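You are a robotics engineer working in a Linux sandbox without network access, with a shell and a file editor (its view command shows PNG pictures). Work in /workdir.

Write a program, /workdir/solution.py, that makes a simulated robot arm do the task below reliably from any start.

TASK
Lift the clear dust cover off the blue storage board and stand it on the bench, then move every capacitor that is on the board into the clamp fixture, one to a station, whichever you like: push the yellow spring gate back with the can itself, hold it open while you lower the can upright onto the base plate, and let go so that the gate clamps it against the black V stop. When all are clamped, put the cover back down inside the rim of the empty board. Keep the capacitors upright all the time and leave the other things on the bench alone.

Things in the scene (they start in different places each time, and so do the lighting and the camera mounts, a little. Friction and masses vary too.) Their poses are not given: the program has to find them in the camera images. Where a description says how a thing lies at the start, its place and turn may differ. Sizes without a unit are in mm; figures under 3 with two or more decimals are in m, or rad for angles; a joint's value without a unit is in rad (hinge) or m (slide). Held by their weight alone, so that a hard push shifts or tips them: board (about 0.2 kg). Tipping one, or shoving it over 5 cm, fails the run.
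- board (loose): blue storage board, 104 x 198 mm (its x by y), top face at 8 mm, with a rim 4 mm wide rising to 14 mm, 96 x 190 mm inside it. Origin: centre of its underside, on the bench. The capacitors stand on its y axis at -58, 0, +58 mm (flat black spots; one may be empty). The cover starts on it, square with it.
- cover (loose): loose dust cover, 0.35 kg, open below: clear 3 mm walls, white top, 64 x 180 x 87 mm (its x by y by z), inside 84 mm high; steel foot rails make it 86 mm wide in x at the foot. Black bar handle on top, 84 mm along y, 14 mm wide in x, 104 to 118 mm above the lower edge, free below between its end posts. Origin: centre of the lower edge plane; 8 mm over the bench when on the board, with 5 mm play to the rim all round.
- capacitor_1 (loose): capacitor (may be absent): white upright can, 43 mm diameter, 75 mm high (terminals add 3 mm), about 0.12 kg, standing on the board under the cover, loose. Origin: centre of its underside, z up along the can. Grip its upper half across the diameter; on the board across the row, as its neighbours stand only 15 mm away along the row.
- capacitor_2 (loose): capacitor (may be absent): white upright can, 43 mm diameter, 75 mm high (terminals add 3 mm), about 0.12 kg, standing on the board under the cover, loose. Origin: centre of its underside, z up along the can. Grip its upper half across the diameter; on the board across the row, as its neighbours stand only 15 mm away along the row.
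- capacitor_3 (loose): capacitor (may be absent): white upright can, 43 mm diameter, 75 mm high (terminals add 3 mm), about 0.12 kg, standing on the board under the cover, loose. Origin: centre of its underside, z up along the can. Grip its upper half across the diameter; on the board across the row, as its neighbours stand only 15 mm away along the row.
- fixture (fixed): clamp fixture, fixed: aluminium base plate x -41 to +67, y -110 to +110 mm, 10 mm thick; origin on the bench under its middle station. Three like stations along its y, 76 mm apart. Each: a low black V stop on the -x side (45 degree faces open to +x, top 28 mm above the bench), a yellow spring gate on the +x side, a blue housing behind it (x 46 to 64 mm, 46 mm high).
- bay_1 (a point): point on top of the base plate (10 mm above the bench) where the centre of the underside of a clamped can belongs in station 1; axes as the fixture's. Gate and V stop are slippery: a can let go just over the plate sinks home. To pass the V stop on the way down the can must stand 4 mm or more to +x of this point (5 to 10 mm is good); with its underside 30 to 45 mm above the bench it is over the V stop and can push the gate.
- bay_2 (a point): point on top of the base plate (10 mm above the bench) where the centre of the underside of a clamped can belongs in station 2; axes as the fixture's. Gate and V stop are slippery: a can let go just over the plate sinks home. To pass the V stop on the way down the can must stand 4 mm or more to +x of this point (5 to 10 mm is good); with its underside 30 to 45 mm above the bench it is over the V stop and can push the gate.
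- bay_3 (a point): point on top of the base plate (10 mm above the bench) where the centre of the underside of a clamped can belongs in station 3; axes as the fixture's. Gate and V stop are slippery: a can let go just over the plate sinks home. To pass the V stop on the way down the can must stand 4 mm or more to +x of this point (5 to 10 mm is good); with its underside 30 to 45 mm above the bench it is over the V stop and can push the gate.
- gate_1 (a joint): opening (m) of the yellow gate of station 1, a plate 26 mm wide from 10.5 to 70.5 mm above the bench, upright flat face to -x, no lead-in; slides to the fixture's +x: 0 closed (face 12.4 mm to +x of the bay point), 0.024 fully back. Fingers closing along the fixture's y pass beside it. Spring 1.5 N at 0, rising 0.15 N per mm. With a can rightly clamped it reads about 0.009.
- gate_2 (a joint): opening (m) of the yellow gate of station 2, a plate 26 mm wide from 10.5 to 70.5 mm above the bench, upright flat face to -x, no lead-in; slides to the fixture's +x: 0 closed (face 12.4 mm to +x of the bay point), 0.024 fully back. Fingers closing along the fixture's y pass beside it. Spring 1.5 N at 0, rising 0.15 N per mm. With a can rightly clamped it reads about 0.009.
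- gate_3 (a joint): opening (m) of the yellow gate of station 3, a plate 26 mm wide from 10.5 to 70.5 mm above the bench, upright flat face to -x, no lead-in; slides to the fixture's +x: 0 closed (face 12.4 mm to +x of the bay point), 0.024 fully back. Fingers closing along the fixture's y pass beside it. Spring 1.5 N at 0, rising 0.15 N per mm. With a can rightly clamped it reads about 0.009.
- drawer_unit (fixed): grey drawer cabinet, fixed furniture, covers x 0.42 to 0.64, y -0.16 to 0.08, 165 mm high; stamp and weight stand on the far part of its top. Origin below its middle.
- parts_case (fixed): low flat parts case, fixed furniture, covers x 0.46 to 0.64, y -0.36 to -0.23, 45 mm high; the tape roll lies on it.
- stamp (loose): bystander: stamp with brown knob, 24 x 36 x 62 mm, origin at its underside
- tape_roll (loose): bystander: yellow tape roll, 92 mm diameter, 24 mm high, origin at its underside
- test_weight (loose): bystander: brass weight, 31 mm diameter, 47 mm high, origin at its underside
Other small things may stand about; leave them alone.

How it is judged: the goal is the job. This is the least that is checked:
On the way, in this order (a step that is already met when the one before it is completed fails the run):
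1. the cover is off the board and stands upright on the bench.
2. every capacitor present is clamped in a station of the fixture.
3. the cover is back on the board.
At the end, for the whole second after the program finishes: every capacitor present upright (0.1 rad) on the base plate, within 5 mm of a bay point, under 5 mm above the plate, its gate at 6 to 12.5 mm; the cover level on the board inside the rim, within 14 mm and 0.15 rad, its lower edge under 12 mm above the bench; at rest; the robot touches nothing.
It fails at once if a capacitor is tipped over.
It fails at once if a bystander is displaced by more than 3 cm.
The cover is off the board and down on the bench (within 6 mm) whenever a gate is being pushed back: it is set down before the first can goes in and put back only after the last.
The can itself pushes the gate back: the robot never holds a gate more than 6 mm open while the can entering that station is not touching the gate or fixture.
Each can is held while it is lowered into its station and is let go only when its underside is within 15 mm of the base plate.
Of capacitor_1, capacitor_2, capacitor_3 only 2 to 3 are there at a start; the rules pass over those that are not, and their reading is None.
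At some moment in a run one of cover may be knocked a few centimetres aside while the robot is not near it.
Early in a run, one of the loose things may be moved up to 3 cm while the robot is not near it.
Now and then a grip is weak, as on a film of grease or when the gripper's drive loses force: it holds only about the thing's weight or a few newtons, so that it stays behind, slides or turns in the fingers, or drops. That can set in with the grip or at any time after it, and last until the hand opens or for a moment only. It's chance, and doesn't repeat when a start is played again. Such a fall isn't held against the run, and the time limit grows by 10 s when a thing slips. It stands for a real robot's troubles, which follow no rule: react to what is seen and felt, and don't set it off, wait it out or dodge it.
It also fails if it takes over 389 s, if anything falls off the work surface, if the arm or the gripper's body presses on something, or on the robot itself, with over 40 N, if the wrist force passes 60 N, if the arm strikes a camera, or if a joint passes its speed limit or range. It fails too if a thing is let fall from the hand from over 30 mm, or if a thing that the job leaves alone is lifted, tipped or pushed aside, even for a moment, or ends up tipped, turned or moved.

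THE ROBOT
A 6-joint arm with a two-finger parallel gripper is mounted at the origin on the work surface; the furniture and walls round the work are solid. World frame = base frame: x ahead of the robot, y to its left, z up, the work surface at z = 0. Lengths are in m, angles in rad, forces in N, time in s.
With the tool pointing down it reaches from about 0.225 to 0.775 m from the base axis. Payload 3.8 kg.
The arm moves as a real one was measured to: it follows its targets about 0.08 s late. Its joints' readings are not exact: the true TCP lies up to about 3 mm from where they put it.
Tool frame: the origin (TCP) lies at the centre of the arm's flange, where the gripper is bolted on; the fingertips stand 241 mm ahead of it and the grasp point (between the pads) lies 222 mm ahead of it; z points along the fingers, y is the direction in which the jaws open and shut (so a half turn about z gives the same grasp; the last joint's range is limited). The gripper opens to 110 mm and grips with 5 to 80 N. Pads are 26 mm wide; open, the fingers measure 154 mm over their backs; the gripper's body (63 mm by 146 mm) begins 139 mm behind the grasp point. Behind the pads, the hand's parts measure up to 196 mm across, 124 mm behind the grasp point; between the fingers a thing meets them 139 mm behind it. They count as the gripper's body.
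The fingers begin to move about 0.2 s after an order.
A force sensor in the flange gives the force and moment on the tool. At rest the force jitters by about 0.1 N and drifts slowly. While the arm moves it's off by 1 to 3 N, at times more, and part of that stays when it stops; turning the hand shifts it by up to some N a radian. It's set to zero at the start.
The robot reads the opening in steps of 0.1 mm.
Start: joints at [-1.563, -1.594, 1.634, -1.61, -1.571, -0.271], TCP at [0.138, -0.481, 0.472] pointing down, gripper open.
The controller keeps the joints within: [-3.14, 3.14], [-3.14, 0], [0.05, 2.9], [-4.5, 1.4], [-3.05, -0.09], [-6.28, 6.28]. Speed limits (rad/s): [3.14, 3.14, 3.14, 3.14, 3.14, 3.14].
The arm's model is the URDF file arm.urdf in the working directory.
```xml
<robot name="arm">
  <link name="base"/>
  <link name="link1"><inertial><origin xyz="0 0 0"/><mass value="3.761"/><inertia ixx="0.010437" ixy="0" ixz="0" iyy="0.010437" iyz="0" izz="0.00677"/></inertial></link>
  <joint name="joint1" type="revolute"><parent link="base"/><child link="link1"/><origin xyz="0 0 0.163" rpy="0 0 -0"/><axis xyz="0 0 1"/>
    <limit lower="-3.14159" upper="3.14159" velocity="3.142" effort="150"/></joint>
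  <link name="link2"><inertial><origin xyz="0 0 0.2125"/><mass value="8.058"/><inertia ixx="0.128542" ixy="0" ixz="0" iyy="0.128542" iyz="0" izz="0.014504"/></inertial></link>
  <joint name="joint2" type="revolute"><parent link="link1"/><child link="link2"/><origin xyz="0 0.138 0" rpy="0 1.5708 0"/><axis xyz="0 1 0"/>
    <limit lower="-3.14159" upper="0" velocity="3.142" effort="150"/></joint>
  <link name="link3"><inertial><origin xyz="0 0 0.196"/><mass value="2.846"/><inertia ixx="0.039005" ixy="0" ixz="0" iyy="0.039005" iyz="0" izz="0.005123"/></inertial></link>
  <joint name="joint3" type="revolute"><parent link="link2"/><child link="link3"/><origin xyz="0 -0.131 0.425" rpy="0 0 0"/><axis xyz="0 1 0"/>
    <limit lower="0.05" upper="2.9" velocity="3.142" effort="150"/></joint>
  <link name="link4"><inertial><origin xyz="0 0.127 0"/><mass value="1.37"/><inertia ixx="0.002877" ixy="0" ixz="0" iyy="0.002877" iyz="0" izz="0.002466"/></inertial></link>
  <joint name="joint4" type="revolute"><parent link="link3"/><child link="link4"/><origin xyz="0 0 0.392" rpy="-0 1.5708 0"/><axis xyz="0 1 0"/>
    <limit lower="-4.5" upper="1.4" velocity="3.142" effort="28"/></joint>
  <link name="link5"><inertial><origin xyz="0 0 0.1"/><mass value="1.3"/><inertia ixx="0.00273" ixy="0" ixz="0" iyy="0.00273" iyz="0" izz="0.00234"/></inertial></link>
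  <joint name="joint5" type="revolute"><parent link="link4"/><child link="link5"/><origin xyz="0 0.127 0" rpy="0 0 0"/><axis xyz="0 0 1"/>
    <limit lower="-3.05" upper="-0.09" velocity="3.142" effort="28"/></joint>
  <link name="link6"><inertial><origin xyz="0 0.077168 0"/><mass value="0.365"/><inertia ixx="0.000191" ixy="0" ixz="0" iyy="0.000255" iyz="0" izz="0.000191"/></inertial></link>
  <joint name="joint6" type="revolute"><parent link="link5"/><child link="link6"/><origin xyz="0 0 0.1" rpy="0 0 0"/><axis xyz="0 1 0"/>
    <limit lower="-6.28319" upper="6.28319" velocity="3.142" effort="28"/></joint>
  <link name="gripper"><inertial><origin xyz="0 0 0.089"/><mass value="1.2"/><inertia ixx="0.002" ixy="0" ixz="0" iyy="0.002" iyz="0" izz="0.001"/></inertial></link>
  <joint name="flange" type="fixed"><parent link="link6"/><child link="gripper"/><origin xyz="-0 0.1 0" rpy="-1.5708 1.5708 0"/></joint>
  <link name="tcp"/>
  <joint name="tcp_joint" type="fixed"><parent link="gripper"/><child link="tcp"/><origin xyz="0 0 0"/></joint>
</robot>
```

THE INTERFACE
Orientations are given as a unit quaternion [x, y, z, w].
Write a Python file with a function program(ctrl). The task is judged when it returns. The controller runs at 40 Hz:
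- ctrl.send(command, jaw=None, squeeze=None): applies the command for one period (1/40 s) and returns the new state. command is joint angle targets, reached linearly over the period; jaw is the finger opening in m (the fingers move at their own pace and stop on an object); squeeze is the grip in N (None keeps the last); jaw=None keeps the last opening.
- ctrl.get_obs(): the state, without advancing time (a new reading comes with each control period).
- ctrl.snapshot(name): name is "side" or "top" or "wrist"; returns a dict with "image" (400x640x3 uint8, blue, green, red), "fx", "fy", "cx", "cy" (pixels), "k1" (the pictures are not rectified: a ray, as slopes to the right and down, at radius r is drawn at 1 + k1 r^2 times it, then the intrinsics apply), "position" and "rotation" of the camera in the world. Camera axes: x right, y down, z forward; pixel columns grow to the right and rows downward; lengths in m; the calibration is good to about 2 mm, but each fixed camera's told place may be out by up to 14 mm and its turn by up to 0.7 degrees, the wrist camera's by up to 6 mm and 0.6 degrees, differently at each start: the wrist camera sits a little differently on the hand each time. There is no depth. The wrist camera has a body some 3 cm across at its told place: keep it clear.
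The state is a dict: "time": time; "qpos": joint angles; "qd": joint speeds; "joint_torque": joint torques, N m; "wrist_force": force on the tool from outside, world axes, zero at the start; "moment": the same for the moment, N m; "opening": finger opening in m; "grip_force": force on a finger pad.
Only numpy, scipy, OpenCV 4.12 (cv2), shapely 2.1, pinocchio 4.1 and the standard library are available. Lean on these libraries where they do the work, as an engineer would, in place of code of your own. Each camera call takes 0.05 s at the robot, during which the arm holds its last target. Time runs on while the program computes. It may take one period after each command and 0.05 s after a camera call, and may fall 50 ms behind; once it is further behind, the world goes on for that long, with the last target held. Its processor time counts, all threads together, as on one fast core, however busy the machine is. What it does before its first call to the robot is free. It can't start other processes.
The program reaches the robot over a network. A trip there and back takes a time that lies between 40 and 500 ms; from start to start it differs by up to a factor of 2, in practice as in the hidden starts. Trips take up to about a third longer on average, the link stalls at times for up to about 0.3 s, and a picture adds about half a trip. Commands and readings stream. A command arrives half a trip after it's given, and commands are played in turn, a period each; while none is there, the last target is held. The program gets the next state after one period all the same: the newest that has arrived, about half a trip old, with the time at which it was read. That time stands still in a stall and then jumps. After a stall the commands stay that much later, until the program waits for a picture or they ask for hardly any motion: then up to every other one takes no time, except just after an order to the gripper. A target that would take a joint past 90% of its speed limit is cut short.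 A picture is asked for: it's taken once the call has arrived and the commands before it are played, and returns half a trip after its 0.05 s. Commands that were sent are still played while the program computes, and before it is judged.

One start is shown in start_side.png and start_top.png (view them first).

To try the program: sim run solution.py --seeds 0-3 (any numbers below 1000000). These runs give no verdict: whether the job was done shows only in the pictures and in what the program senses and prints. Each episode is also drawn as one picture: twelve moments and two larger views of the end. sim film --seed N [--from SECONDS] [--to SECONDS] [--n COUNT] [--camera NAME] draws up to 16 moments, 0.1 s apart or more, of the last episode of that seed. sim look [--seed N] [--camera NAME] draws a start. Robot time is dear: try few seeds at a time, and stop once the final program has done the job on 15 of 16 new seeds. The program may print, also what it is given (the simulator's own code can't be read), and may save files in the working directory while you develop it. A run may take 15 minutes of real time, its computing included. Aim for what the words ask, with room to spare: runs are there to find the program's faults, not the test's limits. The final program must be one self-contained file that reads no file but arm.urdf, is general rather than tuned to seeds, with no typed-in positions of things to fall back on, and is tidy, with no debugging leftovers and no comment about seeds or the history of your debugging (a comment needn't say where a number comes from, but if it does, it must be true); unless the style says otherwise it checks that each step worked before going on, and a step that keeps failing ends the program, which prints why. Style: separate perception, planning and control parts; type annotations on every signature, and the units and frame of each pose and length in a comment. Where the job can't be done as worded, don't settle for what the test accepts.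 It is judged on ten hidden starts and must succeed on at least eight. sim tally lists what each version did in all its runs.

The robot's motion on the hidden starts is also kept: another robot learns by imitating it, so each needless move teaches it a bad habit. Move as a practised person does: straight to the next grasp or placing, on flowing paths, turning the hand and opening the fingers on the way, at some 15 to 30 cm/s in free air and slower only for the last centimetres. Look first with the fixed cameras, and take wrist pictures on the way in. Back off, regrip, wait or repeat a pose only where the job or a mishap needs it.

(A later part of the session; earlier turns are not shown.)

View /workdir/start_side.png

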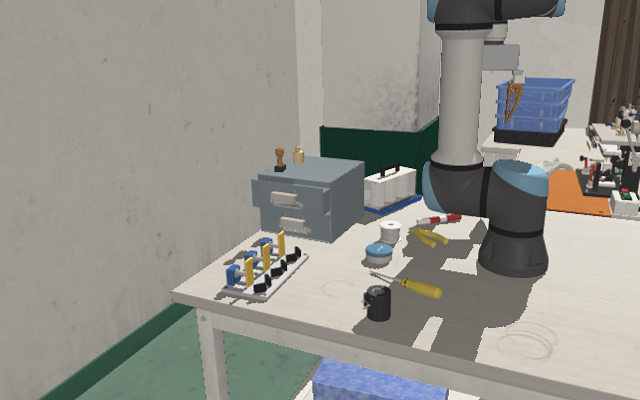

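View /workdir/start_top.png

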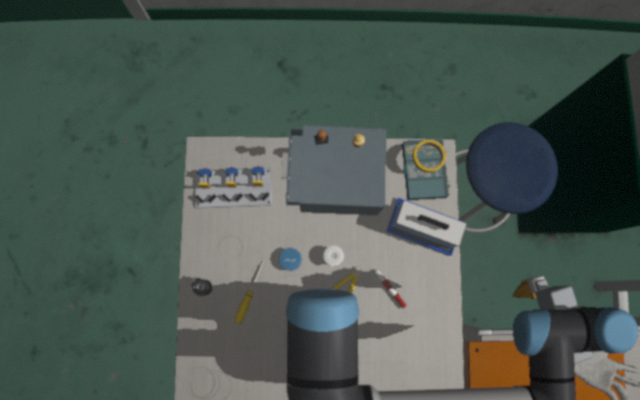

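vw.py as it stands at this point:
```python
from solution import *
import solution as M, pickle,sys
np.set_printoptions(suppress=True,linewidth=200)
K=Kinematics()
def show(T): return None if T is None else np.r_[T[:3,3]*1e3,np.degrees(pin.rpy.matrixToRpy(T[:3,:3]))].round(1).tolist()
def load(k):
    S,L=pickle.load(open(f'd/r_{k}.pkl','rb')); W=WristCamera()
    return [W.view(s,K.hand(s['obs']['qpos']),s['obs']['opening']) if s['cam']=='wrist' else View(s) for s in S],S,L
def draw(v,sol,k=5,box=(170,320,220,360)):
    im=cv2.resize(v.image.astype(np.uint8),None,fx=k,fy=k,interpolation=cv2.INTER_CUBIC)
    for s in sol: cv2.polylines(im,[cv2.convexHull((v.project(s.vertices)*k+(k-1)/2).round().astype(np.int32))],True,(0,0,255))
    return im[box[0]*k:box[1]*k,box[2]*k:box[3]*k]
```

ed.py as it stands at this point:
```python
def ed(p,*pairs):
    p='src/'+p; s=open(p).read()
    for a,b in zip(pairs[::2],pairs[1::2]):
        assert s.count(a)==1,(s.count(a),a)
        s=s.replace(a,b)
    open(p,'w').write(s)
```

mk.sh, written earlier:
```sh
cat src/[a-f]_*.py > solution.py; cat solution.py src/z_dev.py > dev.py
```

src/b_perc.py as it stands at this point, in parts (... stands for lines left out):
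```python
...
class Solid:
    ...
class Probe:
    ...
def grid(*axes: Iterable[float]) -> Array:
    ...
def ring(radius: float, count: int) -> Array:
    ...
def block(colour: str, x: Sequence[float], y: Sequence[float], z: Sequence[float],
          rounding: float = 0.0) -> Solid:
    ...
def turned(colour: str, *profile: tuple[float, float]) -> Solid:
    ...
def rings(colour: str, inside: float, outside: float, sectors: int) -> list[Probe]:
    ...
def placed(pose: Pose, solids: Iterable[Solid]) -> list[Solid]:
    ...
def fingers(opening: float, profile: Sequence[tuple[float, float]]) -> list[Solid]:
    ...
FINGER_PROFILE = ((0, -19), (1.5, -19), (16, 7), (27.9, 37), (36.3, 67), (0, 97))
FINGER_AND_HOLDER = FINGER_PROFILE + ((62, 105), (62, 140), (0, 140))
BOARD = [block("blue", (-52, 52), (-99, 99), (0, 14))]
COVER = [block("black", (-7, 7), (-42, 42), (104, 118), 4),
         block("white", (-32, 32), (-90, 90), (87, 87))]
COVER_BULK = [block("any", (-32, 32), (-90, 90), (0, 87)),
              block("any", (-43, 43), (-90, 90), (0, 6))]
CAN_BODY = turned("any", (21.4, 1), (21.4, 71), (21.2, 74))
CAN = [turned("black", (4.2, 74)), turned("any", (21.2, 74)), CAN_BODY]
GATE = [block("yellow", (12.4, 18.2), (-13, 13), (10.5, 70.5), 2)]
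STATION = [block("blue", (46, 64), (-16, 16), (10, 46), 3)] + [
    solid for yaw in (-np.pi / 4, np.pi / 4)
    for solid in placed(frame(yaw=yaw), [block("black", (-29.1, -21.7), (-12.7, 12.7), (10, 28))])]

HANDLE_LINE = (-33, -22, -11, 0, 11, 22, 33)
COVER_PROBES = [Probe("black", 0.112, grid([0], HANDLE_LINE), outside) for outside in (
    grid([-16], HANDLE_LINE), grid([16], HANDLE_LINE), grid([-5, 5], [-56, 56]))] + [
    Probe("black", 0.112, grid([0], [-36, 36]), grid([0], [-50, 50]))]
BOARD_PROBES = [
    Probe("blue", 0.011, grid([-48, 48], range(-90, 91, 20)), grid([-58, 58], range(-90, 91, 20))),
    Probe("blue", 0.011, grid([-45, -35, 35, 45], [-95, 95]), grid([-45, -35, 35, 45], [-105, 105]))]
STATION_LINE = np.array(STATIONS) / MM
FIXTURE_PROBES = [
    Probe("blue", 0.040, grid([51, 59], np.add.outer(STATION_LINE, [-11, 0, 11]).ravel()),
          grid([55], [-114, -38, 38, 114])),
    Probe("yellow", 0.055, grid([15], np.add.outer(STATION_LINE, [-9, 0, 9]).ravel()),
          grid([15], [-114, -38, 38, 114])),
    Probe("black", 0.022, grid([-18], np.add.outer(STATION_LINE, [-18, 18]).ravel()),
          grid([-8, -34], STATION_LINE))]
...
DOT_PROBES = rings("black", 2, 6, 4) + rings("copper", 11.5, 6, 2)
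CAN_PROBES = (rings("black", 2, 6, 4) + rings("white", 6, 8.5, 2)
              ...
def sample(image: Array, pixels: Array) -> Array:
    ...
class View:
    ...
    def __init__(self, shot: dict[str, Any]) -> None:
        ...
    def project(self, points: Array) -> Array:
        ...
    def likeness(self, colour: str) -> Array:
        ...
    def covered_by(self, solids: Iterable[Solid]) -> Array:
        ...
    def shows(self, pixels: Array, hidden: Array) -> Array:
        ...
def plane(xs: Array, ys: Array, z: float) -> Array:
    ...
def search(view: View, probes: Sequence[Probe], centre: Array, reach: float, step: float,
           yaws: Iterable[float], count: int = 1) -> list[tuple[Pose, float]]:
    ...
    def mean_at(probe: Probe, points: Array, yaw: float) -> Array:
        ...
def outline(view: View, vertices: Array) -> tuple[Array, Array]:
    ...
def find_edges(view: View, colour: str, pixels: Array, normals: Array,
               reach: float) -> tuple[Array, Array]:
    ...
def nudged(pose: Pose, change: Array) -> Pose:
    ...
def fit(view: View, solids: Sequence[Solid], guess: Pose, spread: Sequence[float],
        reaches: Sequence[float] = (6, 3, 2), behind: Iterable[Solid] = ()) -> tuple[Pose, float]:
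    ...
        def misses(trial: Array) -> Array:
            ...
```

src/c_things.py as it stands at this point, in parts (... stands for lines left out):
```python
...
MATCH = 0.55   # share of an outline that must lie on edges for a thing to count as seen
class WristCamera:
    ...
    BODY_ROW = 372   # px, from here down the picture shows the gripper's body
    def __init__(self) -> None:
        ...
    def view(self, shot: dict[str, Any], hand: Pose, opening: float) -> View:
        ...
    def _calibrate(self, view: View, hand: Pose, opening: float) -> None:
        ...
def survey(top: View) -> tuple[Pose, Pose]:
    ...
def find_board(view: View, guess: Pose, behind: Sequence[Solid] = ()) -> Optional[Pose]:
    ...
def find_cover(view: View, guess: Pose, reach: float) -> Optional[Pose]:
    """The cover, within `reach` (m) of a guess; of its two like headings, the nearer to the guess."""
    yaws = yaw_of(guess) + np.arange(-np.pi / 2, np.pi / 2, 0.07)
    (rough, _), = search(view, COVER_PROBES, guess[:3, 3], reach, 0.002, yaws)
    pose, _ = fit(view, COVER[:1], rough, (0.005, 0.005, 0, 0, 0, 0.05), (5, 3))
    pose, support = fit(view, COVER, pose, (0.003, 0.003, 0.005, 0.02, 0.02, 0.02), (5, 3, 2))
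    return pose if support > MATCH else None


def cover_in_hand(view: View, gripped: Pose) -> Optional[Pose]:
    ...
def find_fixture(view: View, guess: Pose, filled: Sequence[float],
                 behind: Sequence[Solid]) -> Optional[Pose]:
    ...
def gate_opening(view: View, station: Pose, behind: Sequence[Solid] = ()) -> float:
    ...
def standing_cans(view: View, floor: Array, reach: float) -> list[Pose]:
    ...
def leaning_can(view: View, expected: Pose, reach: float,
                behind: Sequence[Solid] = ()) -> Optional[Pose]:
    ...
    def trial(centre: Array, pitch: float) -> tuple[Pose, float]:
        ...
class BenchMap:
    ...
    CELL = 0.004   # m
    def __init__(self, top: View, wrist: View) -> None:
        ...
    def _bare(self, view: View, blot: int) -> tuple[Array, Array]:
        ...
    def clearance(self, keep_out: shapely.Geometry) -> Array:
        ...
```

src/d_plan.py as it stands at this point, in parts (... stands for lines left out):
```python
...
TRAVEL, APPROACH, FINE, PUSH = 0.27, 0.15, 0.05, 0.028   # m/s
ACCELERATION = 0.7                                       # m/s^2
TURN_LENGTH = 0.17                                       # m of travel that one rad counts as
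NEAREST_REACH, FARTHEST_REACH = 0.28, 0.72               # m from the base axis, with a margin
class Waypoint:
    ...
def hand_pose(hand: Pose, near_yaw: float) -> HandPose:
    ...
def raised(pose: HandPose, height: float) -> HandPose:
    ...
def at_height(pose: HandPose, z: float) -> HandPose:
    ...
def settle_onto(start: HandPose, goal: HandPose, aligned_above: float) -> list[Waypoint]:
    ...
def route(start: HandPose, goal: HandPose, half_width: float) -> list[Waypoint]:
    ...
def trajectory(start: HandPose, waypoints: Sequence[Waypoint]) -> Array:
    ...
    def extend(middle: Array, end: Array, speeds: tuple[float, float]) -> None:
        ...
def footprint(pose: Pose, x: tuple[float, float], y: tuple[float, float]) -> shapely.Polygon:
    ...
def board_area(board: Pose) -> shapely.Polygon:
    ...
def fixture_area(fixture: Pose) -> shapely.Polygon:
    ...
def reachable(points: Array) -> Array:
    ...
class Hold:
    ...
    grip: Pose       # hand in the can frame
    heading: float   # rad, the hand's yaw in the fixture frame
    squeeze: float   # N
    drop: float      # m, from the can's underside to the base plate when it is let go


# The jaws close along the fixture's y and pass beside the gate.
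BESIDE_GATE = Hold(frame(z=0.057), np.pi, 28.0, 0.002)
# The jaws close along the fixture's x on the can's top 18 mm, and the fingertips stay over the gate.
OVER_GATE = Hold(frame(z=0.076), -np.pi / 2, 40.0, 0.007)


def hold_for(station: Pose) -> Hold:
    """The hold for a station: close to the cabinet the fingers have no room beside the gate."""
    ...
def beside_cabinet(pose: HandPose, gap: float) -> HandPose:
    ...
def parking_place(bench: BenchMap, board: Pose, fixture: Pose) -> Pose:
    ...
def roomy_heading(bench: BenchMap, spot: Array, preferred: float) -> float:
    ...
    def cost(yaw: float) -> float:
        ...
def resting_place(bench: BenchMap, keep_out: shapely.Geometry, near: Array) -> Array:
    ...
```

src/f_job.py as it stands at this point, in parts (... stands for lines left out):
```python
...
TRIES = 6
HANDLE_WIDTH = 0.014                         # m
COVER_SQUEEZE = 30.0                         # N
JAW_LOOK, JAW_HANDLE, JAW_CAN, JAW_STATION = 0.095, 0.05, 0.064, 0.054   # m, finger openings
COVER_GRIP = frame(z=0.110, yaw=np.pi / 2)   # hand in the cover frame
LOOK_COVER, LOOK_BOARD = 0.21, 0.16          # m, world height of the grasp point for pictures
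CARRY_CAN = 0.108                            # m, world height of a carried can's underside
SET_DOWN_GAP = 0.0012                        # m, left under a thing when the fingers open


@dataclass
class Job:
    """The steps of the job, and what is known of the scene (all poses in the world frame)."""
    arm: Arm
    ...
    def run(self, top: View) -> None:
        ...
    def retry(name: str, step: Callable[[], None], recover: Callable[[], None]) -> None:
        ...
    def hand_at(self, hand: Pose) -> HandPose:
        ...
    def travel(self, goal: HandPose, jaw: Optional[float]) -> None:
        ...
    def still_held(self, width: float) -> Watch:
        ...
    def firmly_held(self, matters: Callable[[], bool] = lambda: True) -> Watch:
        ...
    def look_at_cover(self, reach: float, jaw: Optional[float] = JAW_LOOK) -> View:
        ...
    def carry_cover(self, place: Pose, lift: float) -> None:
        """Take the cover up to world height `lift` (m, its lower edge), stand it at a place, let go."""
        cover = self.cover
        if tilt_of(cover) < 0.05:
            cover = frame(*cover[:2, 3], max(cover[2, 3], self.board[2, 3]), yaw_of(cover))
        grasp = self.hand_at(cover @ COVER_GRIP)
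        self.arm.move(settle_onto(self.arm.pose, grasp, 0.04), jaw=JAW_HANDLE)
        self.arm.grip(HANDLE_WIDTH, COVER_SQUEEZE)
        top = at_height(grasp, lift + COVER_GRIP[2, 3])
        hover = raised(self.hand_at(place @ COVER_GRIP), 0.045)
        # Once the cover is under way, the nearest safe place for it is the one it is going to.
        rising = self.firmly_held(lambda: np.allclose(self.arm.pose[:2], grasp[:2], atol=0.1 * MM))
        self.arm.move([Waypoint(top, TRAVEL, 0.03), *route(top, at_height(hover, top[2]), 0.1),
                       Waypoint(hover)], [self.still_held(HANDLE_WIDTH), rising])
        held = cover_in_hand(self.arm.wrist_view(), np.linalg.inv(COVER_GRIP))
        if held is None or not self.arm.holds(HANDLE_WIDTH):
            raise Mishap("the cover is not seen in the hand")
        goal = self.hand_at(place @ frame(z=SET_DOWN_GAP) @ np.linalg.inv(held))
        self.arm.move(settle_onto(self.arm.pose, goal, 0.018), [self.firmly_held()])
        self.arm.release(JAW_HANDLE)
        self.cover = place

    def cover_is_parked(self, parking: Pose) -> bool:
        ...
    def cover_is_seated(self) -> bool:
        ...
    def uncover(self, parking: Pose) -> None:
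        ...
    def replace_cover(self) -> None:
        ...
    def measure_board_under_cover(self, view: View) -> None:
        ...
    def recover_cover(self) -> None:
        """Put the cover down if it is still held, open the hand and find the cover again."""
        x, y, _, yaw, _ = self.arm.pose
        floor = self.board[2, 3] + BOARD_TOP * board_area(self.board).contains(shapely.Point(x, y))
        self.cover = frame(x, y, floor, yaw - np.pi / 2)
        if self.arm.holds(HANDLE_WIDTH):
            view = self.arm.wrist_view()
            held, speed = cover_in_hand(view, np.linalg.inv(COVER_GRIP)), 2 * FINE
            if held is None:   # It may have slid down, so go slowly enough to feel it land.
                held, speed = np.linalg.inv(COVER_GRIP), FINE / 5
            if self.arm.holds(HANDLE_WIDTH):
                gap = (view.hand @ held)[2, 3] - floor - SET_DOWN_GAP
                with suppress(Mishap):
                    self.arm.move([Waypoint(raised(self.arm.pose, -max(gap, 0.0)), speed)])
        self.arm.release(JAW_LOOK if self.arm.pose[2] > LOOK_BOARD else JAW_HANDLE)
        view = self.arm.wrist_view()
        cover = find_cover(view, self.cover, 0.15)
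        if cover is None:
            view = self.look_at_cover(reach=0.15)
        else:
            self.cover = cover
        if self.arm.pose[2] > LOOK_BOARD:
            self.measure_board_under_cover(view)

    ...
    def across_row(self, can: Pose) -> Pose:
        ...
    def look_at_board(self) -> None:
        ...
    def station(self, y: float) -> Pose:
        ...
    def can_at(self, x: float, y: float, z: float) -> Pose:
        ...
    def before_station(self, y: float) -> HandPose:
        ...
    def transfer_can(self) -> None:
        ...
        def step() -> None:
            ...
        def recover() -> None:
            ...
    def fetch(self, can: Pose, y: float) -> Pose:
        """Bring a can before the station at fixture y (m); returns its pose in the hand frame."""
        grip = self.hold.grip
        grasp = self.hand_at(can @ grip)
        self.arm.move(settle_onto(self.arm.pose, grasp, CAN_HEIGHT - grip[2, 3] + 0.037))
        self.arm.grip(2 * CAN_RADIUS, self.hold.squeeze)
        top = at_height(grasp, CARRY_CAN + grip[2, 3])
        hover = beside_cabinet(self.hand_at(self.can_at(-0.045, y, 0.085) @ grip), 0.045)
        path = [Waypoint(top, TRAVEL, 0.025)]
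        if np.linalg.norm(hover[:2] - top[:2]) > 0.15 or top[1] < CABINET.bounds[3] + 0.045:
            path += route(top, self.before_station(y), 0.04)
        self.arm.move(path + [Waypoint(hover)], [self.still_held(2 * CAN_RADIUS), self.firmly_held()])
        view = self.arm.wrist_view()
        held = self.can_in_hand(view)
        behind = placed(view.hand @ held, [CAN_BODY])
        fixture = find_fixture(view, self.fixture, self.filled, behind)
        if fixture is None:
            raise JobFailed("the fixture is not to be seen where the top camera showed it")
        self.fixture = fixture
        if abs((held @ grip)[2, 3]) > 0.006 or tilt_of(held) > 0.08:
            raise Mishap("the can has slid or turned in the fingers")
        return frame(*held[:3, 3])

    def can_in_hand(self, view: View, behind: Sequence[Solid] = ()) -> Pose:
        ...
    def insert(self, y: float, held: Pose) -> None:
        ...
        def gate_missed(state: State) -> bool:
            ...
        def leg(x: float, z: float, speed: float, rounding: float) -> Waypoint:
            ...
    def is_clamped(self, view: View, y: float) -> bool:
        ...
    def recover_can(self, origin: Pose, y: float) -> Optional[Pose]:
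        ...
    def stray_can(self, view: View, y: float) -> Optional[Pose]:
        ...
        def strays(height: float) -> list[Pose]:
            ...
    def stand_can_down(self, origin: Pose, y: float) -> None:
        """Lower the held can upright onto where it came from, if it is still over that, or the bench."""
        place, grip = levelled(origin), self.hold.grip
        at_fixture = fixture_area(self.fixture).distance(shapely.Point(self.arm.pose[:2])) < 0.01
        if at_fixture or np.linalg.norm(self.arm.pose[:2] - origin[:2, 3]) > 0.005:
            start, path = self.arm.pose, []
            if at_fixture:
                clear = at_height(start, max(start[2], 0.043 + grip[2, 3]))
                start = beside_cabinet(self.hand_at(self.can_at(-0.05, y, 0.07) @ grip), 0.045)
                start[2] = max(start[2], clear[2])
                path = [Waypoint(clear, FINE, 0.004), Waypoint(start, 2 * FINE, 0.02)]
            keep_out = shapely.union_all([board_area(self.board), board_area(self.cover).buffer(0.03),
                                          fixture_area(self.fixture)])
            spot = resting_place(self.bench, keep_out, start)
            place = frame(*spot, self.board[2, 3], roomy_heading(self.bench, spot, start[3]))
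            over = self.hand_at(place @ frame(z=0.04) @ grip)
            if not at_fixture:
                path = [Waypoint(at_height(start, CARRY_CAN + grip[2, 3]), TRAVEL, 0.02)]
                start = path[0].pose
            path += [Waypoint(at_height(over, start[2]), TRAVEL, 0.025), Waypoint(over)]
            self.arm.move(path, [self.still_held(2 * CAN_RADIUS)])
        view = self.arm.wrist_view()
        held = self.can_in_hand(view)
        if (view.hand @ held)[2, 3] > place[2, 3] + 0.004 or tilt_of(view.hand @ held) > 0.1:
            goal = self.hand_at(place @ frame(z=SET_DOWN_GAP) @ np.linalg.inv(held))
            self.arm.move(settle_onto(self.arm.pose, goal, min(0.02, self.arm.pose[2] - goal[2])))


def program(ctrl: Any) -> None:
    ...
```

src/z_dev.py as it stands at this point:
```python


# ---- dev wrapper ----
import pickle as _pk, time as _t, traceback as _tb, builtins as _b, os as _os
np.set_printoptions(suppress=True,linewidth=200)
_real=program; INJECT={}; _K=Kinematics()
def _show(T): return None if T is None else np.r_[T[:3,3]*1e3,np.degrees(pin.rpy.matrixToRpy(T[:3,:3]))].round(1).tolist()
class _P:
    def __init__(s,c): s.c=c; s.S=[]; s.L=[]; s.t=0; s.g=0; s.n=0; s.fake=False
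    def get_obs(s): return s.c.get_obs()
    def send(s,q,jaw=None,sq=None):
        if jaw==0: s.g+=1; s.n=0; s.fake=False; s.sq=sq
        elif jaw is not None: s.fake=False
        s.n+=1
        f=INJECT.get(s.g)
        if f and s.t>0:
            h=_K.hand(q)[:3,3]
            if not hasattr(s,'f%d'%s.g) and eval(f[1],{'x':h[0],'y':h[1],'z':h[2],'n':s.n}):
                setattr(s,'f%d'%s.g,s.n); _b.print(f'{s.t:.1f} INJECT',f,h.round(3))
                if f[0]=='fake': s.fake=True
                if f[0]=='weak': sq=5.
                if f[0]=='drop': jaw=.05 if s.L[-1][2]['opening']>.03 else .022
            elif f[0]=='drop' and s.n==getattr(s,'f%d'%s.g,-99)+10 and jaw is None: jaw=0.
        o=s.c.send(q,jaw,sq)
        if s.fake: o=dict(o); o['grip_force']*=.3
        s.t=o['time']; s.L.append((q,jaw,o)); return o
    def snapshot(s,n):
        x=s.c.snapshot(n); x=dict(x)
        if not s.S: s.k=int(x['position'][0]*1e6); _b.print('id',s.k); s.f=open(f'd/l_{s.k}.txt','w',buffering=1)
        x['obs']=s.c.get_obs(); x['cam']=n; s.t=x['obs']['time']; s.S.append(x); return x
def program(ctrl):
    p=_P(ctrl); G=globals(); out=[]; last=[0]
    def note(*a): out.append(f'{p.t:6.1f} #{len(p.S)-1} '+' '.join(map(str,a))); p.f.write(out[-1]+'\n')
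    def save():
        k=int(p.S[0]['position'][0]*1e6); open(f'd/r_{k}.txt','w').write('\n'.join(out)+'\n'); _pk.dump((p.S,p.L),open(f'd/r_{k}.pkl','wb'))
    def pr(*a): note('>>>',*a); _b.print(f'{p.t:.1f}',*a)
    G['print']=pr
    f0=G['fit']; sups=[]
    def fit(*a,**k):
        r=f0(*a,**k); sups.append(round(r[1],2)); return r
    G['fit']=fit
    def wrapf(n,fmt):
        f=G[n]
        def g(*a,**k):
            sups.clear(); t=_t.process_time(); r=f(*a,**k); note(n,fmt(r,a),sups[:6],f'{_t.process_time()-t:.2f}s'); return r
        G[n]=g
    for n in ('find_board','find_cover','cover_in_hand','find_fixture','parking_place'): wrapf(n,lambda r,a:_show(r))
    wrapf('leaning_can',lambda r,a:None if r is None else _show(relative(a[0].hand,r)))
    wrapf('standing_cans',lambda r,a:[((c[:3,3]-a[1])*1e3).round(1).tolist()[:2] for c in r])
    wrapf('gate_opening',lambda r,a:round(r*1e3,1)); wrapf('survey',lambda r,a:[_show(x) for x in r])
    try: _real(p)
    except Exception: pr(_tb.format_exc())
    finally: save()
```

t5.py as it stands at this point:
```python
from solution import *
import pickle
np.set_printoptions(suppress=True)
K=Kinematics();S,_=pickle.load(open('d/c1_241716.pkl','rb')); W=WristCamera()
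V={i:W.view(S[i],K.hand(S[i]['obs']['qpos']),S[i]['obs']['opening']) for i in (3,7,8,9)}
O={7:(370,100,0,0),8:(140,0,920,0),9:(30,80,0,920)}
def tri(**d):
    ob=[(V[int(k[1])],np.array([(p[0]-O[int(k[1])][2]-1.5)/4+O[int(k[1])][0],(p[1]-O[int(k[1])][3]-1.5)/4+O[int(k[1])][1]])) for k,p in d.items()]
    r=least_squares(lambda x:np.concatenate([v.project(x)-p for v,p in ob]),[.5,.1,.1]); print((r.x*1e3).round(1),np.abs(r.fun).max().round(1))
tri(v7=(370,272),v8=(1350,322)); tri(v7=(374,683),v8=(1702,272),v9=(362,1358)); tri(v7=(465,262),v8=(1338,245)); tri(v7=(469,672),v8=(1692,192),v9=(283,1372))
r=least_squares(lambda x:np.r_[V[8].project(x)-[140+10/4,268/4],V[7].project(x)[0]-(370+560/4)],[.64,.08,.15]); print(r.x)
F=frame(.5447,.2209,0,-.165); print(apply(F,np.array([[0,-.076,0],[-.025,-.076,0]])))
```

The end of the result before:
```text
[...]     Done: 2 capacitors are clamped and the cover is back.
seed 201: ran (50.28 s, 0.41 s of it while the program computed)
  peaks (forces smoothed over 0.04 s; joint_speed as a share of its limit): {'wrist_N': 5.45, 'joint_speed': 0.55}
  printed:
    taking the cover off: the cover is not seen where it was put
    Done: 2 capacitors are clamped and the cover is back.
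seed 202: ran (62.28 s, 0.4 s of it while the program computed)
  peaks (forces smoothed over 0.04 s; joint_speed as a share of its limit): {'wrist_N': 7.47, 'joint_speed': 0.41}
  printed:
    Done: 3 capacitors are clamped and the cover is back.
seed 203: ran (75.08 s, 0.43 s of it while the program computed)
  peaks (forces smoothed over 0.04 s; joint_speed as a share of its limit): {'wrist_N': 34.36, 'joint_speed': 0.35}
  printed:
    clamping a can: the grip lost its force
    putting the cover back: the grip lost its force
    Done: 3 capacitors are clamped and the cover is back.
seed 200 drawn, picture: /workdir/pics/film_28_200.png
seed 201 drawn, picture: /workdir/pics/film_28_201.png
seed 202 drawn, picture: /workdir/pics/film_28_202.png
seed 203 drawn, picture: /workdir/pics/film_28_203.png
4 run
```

```bash
cd /workdir; sim film --seed 203 --from 60 --to 75 --n 16 --camera wrist; sim run dev.py --seeds 200,201 | grep -v drawn; for f in $(ls -t d/l_* | head -2); do echo $f; head -8 $f; done
```

View /workdir/pics/part_3_203.png

```text
picture: /workdir/pics/part_3_203.png
seed 200: ran (51.41 s, 0.38 s of it while the program computed)
  peaks (forces smoothed over 0.04 s; joint_speed as a share of its limit): {'wrist_N': 5.87, 'joint_speed': 0.56}
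  printed:
    id 226719
    49.9 Done: 2 capacitors are clamped and the cover is back.
seed 201: ran (48.27 s, 0.41 s of it while the program computed)
  peaks (forces smoothed over 0.04 s; joint_speed as a share of its limit): {'wrist_N': 5.23, 'joint_speed': 0.55}
  printed:
    id 201962
    46.8 Done: 2 capacitors are clamped and the cover is back.
2 run
d/l_226719.txt
   0.4 #0 survey [[352.0, -280.0, 0.0, 0.0, 0.0, -28.1], [476.0, 248.0, 0.0, 0.0, 0.0, -7.5]] [] 0.36s
   3.1 #1 find_cover [357.0, -270.9, 7.8, -0.0, -0.3, -27.3] [0.94, 0.93] 0.06s
   3.1 #1 parking_place [92.0, -276.0, -0.2, 0.0, -0.0, 52.7] [] 0.04s
   8.5 #2 cover_in_hand [1.1, 0.5, -112.3, 0.0, 0.4, -90.2] [0.94] 0.03s
  10.2 #3 find_cover [91.9, -276.8, -0.2, 0.0, 0.6, 52.6] [0.0, 0.56] 0.06s
  13.1 #4 find_board [358.7, -270.6, -0.2, 0.0, 0.0, -27.7] [0.98, 0.98] 0.04s
  13.1 #4 standing_cans [[25.9, 51.9], [-28.5, -50.4]] [0.82, 0.94] 0.05s
  19.6 #5 leaning_can [0.4, -0.0, -57.0, 0.0, 0.0, 0.0] [0.9] 0.02s
d/l_201962.txt
   0.3 #0 survey [[368.0, -256.0, 0.0, 0.0, 0.0, -23.0], [512.0, 264.0, 0.0, 0.0, -0.0, 2.8]] [] 0.36s
   3.0 #1 find_cover [369.3, -271.9, 6.9, 0.3, -0.0, -23.4] [0.97, 0.9] 0.06s
   3.0 #1 parking_place [100.0, -272.0, -1.1, 0.0, -0.0, 46.6] [] 0.04s
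   8.1 #2 cover_in_hand [0.8, 0.3, -110.6, 0.4, 0.3, -90.2] [0.92] 0.02s
   9.7 #3 find_cover [98.9, -272.3, -1.2, 0.6, 0.7, 46.6] [0.4, 0.89] 0.06s
  12.4 #4 find_board [368.5, -270.8, -1.1, 0.0, 0.0, -23.4] [1.0, 1.0] 0.04s
  12.4 #4 standing_cans [[-1.3, -0.6], [25.8, 55.7]] [0.9, 0.8] 0.05s
  18.5 #5 leaning_can [0.8, -0.1, -57.0, 0.0, 0.0, 0.0] [0.85] 0.02s
```

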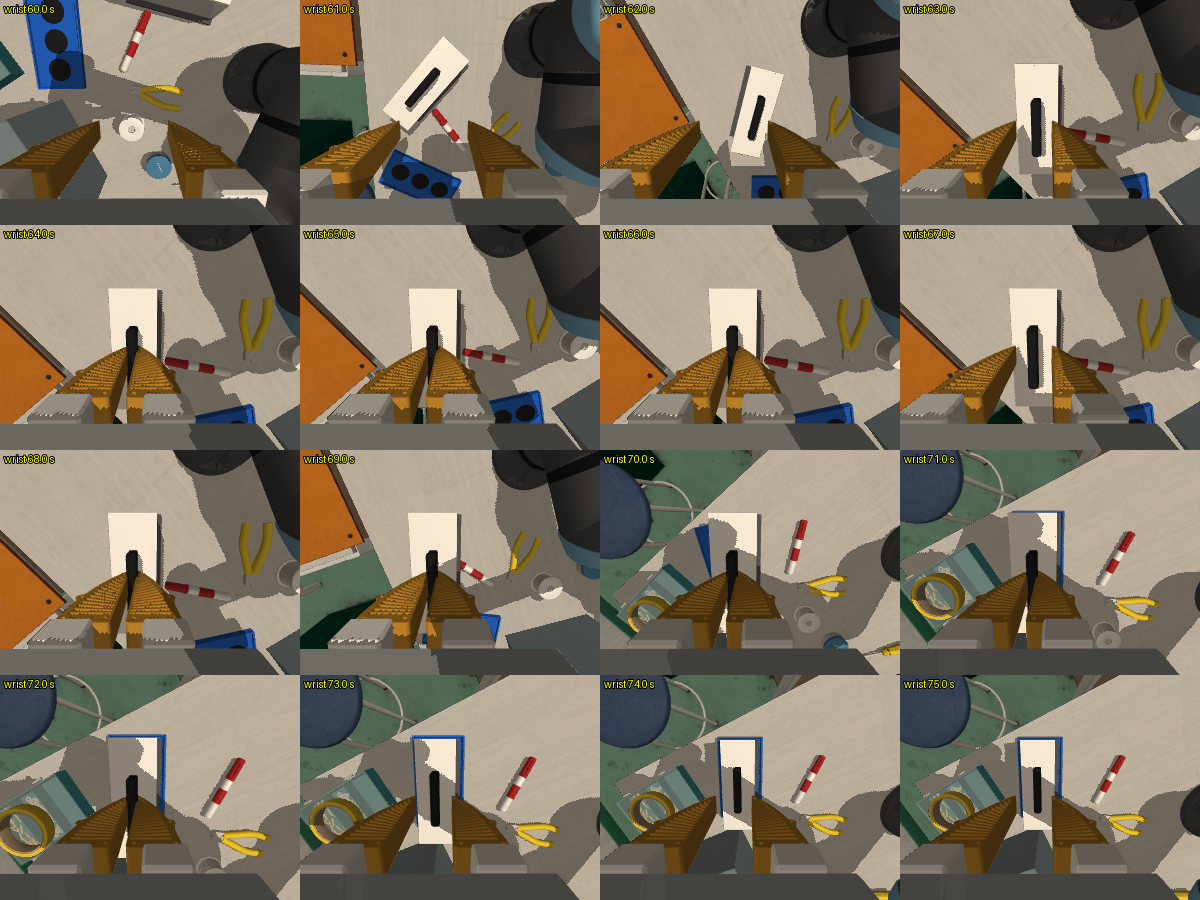

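```bash
cd /workdir; python3 -c "
from vw import *
I=[]
for k,g in ((226719,frame(.092,-.276,0,np.radians(52.7))),(201962,frame(.1,-.272,-.001,np.radians(46.6)))):
    V,S,L=load(k); v=V[3]
    (r,sc),=search(v,COVER_PROBES,g[:3,3],.03,.002,yaw_of(g)+np.arange(-np.pi/2,np.pi/2,.07)); print(show(r),sc)
    p,s=fit(v,COVER,g,(0.003, 0.003, 0.005, 0.02, 0.02, 0.02), (5, 3, 2)); print(show(p),s)
    I+=[draw(v,placed(r,COVER),4,(90,350,220,350)),draw(v,placed(p,COVER),4,(90,350,220,350))]
cv2.imwrite('m.png',np.hstack(I))"
```

View /workdir/m.png

```text
[90.0, -282.0, 0.0, 0.0, -0.0, 50.9] 0.9912126064300537
[90.8, -276.0, -1.7, 0.8, 0.7, 52.8] 0.88
[100.0, -280.0, -1.0, 0.0, -0.0, 44.8] 0.9868840575218201
[98.9, -272.3, -1.2, 0.6, 0.7, 46.6] 0.8894472361809045
```

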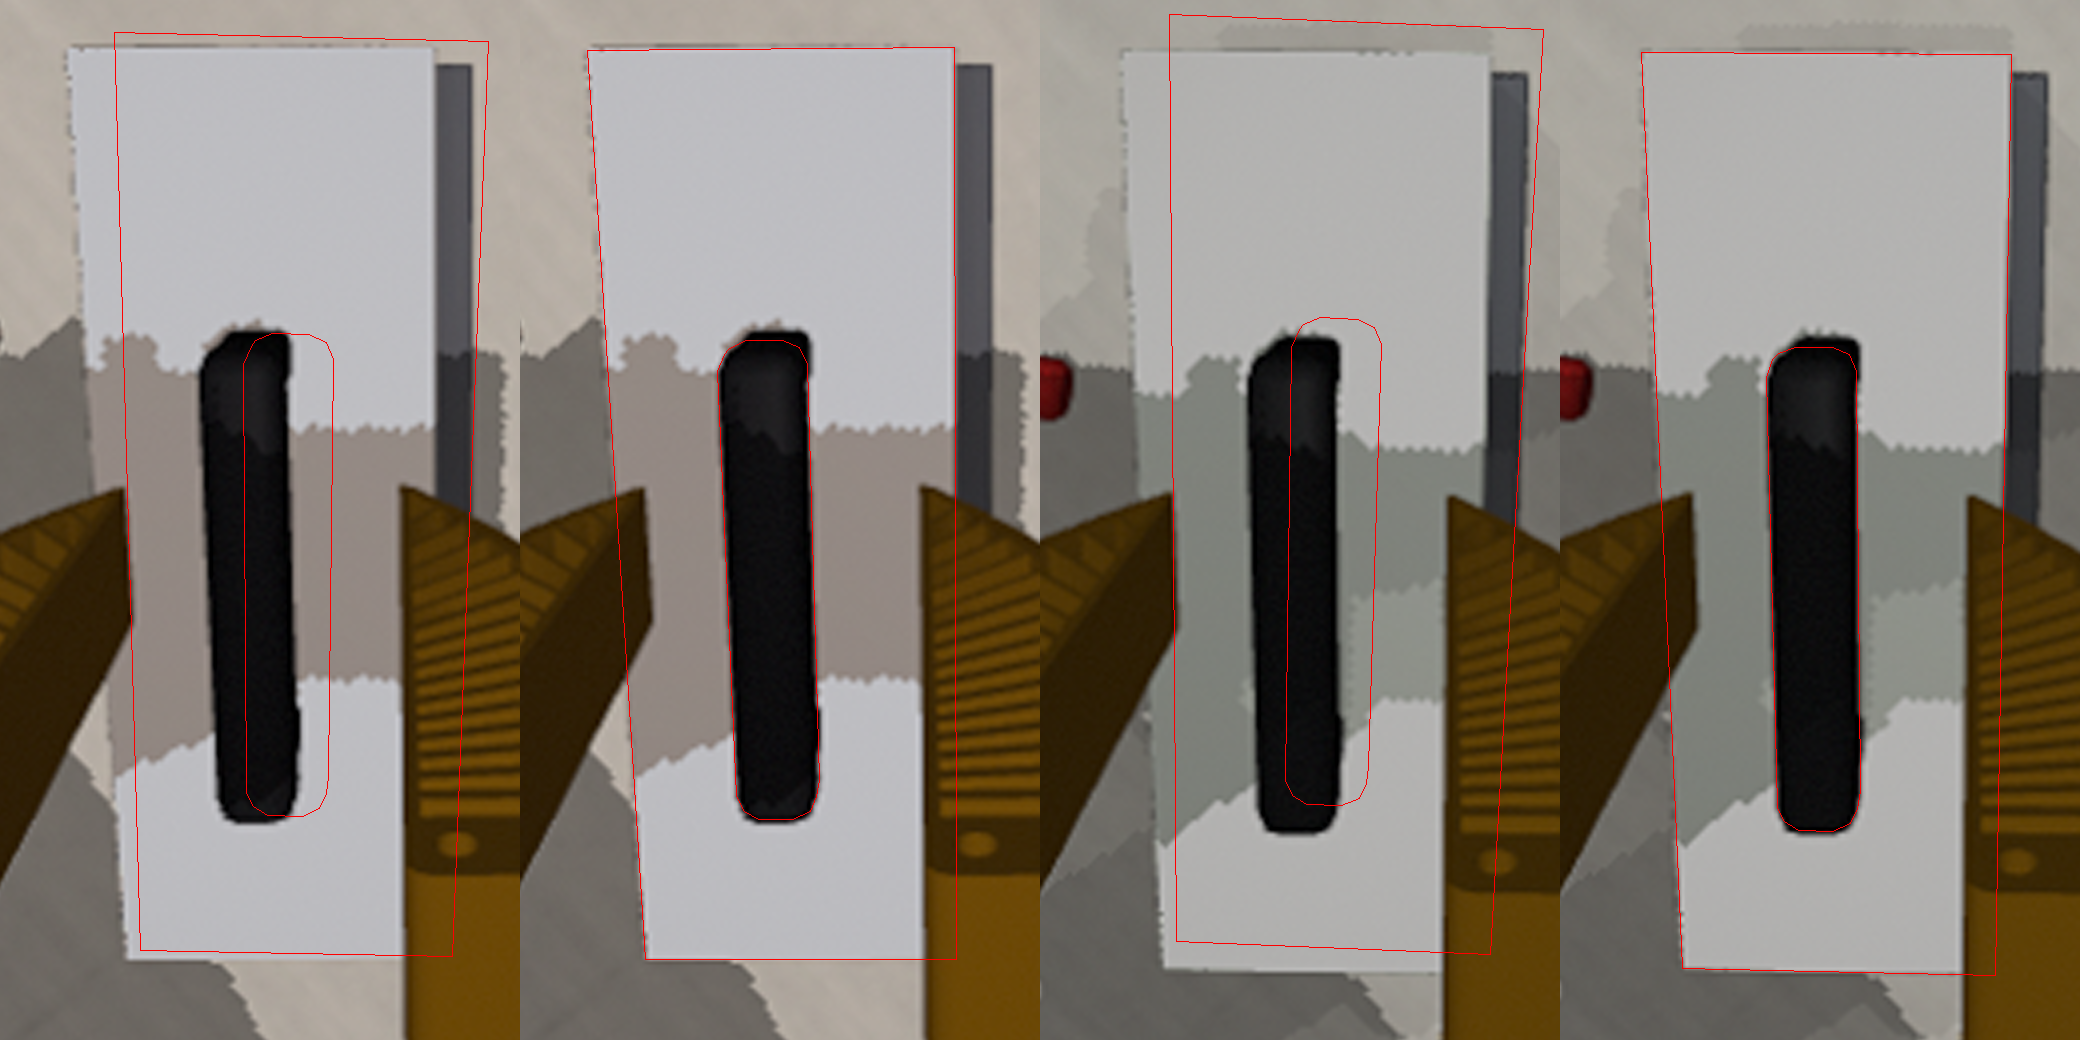

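```bash
cd /workdir; python3 - <<'E'
from ed import ed
ed('b_perc.py','''COVER_PROBES = [Probe("black", 0.112, grid([0], HANDLE_LINE), outside) for outside in (
    grid([-16], HANDLE_LINE), grid([16], HANDLE_LINE), grid([-5, 5], [-56, 56]))] + [
    Probe("black", 0.112, grid([0], [-36, 36]), grid([0], [-50, 50]))]''','''COVER_PROBES = [Probe("black", 0.112, inside, outside) for side in (-1, 1) for inside, outside in (
    (grid([4 * side], HANDLE_LINE), grid([13 * side], HANDLE_LINE)),
    (grid([-2, 2], [37 * side]), grid([-4, 4], [50 * side])))]''')
ed('c_things.py','(0.005, 0.005, 0, 0, 0, 0.05), (5, 3))','(0.005, 0.005, 0, 0, 0, 0.05), (9, 5, 3))')
ed('d_plan.py','np.pi, 28.0, 0.002)','np.pi, 28.0, 0.003)')
ed('f_job.py','''SET_DOWN_GAP = 0.0012                        # m, left under a thing when the fingers open''','''SET_DOWN_GAP = 0.002                         # m, left under a thing when the fingers open
SLIP_DOUBT = 0.0025                          # m, more gap for a thing that may have slid in them''',
'''        goal = self.hand_at(place @ frame(z=SET_DOWN_GAP) @ np.linalg.inv(held))
        self.arm.move(settle_onto(self.arm.pose, goal, 0.018)''','''        held[2, 3] = min(held[2, 3], -COVER_GRIP[2, 3])   # It can only have slid down.
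        goal = self.hand_at(place @ frame(z=SET_DOWN_GAP) @ np.linalg.inv(held))
        self.arm.move(settle_onto(self.arm.pose, goal, 0.018)''',
'- floor - SET_DOWN_GAP','- floor - SET_DOWN_GAP - SLIP_DOUBT',
'''        if abs((held @ grip)[2, 3]) > 0.006 or tilt_of(held) > 0.08:
            raise Mishap("the can has slid or turned in the fingers")
        return frame(*held[:3, 3])''','''        slid = abs((held @ grip)[2, 3])
        if slid > 0.006 or tilt_of(held) > 0.08:
            raise Mishap("the can has slid or turned in the fingers")
        return frame(*held[:2, 3], -grip[2, 3] - slid - min(slid, SLIP_DOUBT))''',
'''        if (view.hand @ held)[2, 3] > place[2, 3] + 0.004 or tilt_of(view.hand @ held) > 0.1:
            goal = self.hand_at(place @ frame(z=SET_DOWN_GAP) @ np.linalg.inv(held))
''','''        place = place @ frame(z=SET_DOWN_GAP + SLIP_DOUBT)
        if (view.hand @ held)[2, 3] > place[2, 3] + MM or tilt_of(view.hand @ held) > 0.1:
            goal = self.hand_at(place @ np.linalg.inv(held))
''')
E
sh mk.sh; cat > t9.py <<'E'
from vw import *
import glob,re,ast
rng=np.random.default_rng(0); R=[]
for f in sorted(glob.glob('d/r_*.pkl')):
    k=f[4:10]; V,S,L=load(k)
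    for m in re.finditer(r'#(\d+) find_cover (\[.*?\])',open(f'd/r_{k}.txt').read()):
        p=np.array(ast.literal_eval(m[2])); v=V[int(m[1])]
        for _ in range(3):
            g=frame(*(p[:2]*MM+rng.uniform(-.02,.02,2)),p[2]*MM,np.radians(p[5])+rng.uniform(-.2,.2)); c=find_cover(v,g,.06)
            e=np.full(6,99.) if c is None else np.array(show(c))-p; R.append(e)
            if np.abs(e[:3]).max()>1.5 or np.abs(e[3:]).max()>1: print(k,m[1],e.round(1))
print(len(R))
S,_=pickle.load(open('d/c1_241716.pkl','rb')); o=M.search; sc=[]
def s2(*a,**k): r=o(*a,**k,count=2); sc.append((r[0][1],r[1][1])); return r[:1]
M.search=s2; B=[]
for p in open('looks.txt').read().split():
    s=dict(S[0]); s['image']=cv2.imread(p); b,f=survey(View(s)); B.append(np.r_[b[:2,3],yaw_of(b),f[:2,3],yaw_of(f)])
sc=np.array(sc); print(sc[::2,0].min(),sc[::2,1].max(),sc[1::2,0].min(),sc[1::2,1].max(),np.min(B,0).round(2),np.max(B,0).round(2))
E
python3 t9.py
```

```text
211056 2 [99. 99. 99. 99. 99. 99.]
211056 2 [99. 99. 99. 99. 99. 99.]
211056 2 [99. 99. 99. 99. 99. 99.]
165
0.5884318947792053 0.30992060899734497 0.5821746587753296 0.3301728367805481 [ 0.33 -0.3  -0.58  0.45  0.23 -0.22] [ 0.43 -0.22 -0.13  0.58  0.33  0.32]
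```

```bash
cd /workdir; md5sum solution.py; sim run solution.py --seeds 300-303; sim run solution.py --seeds 304-307
```

```text
8503da1ca727cf778964dcb94c7e86ad  solution.py
seed 300: ran (68.63 s, 0.33 s of it while the program computed)
  peaks (forces smoothed over 0.04 s; joint_speed as a share of its limit): {'wrist_N': 5.41, 'joint_speed': 0.54}
  printed:
    Done: 3 capacitors are clamped and the cover is back.
seed 301: ran (56.63 s, 1.71 s of it while the program computed)
  peaks (forces smoothed over 0.04 s; joint_speed as a share of its limit): {'wrist_N': 5.64, 'joint_speed': 0.45}
  printed:
    clamping a can: the can is not clamped
    clamping a can: the can is not clamped
    clamping a can: the can is not clamped
    clamping a can: the can is not clamped
    clamping a can: the can is not clamped
    clamping a can: the grip lost its force
    Stopped: clamping a can failed 6 times.
seed 302: ran (50.12 s, 0.28 s of it while the program computed)
  peaks (forces smoothed over 0.04 s; joint_speed as a share of its limit): {'wrist_N': 6.81, 'joint_speed': 0.41}
  printed:
    Done: 2 capacitors are clamped and the cover is back.
seed 303: ran (73.03 s, 0.5 s of it while the program computed)
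  peaks (forces smoothed over 0.04 s; joint_speed as a share of its limit): {'wrist_N': 6.79, 'joint_speed': 0.39}
  printed:
    clamping a can: the can has slid or turned in the fingers
    Done: 3 capacitors are clamped and the cover is back.
seed 300 drawn, picture: /workdir/pics/film_34_300.png
seed 301 drawn, picture: /workdir/pics/film_34_301.png
seed 302 drawn, picture: /workdir/pics/film_34_302.png
seed 303 drawn, picture: /workdir/pics/film_34_303.png
4 run
seed 304: ran (65.23 s, 0.32 s of it while the program computed)
  peaks (forces smoothed over 0.04 s; joint_speed as a share of its limit): {'wrist_N': 4.67, 'joint_speed': 0.41}
  printed:
    Done: 3 capacitors are clamped and the cover is back.
seed 305: ran (4.68 s, 0.31 s of it while the program computed)
  peaks (forces smoothed over 0.04 s; joint_speed as a share of its limit): {'wrist_N': 1.05, 'joint_speed': 0.35}
  printed:
    Stopped: the wrist camera does not see the fingers where they should be.
seed 306: ran (55.92 s, 0.84 s of it while the program computed)
  peaks (forces smoothed over 0.04 s; joint_speed as a share of its limit): {'wrist_N': 5.62, 'joint_speed': 0.49}
  printed:
    clamping a can: the grip lost its force
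    Done: 2 capacitors are clamped and the cover is back.
seed 307: ran (67.23 s, 0.72 s of it while the program computed)
  peaks (forces smoothed over 0.04 s; joint_speed as a share of its limit): {'wrist_N': 5.36, 'joint_speed': 0.54}
  printed:
    Done: 3 capacitors are clamped and the cover is back.
seed 304 drawn, picture: /workdir/pics/film_38_304.png
seed 305 drawn, picture: /workdir/pics/film_38_305.png
seed 306 drawn, picture: /workdir/pics/film_38_306.png
seed 307 drawn, picture: /workdir/pics/film_38_307.png
4 run
```

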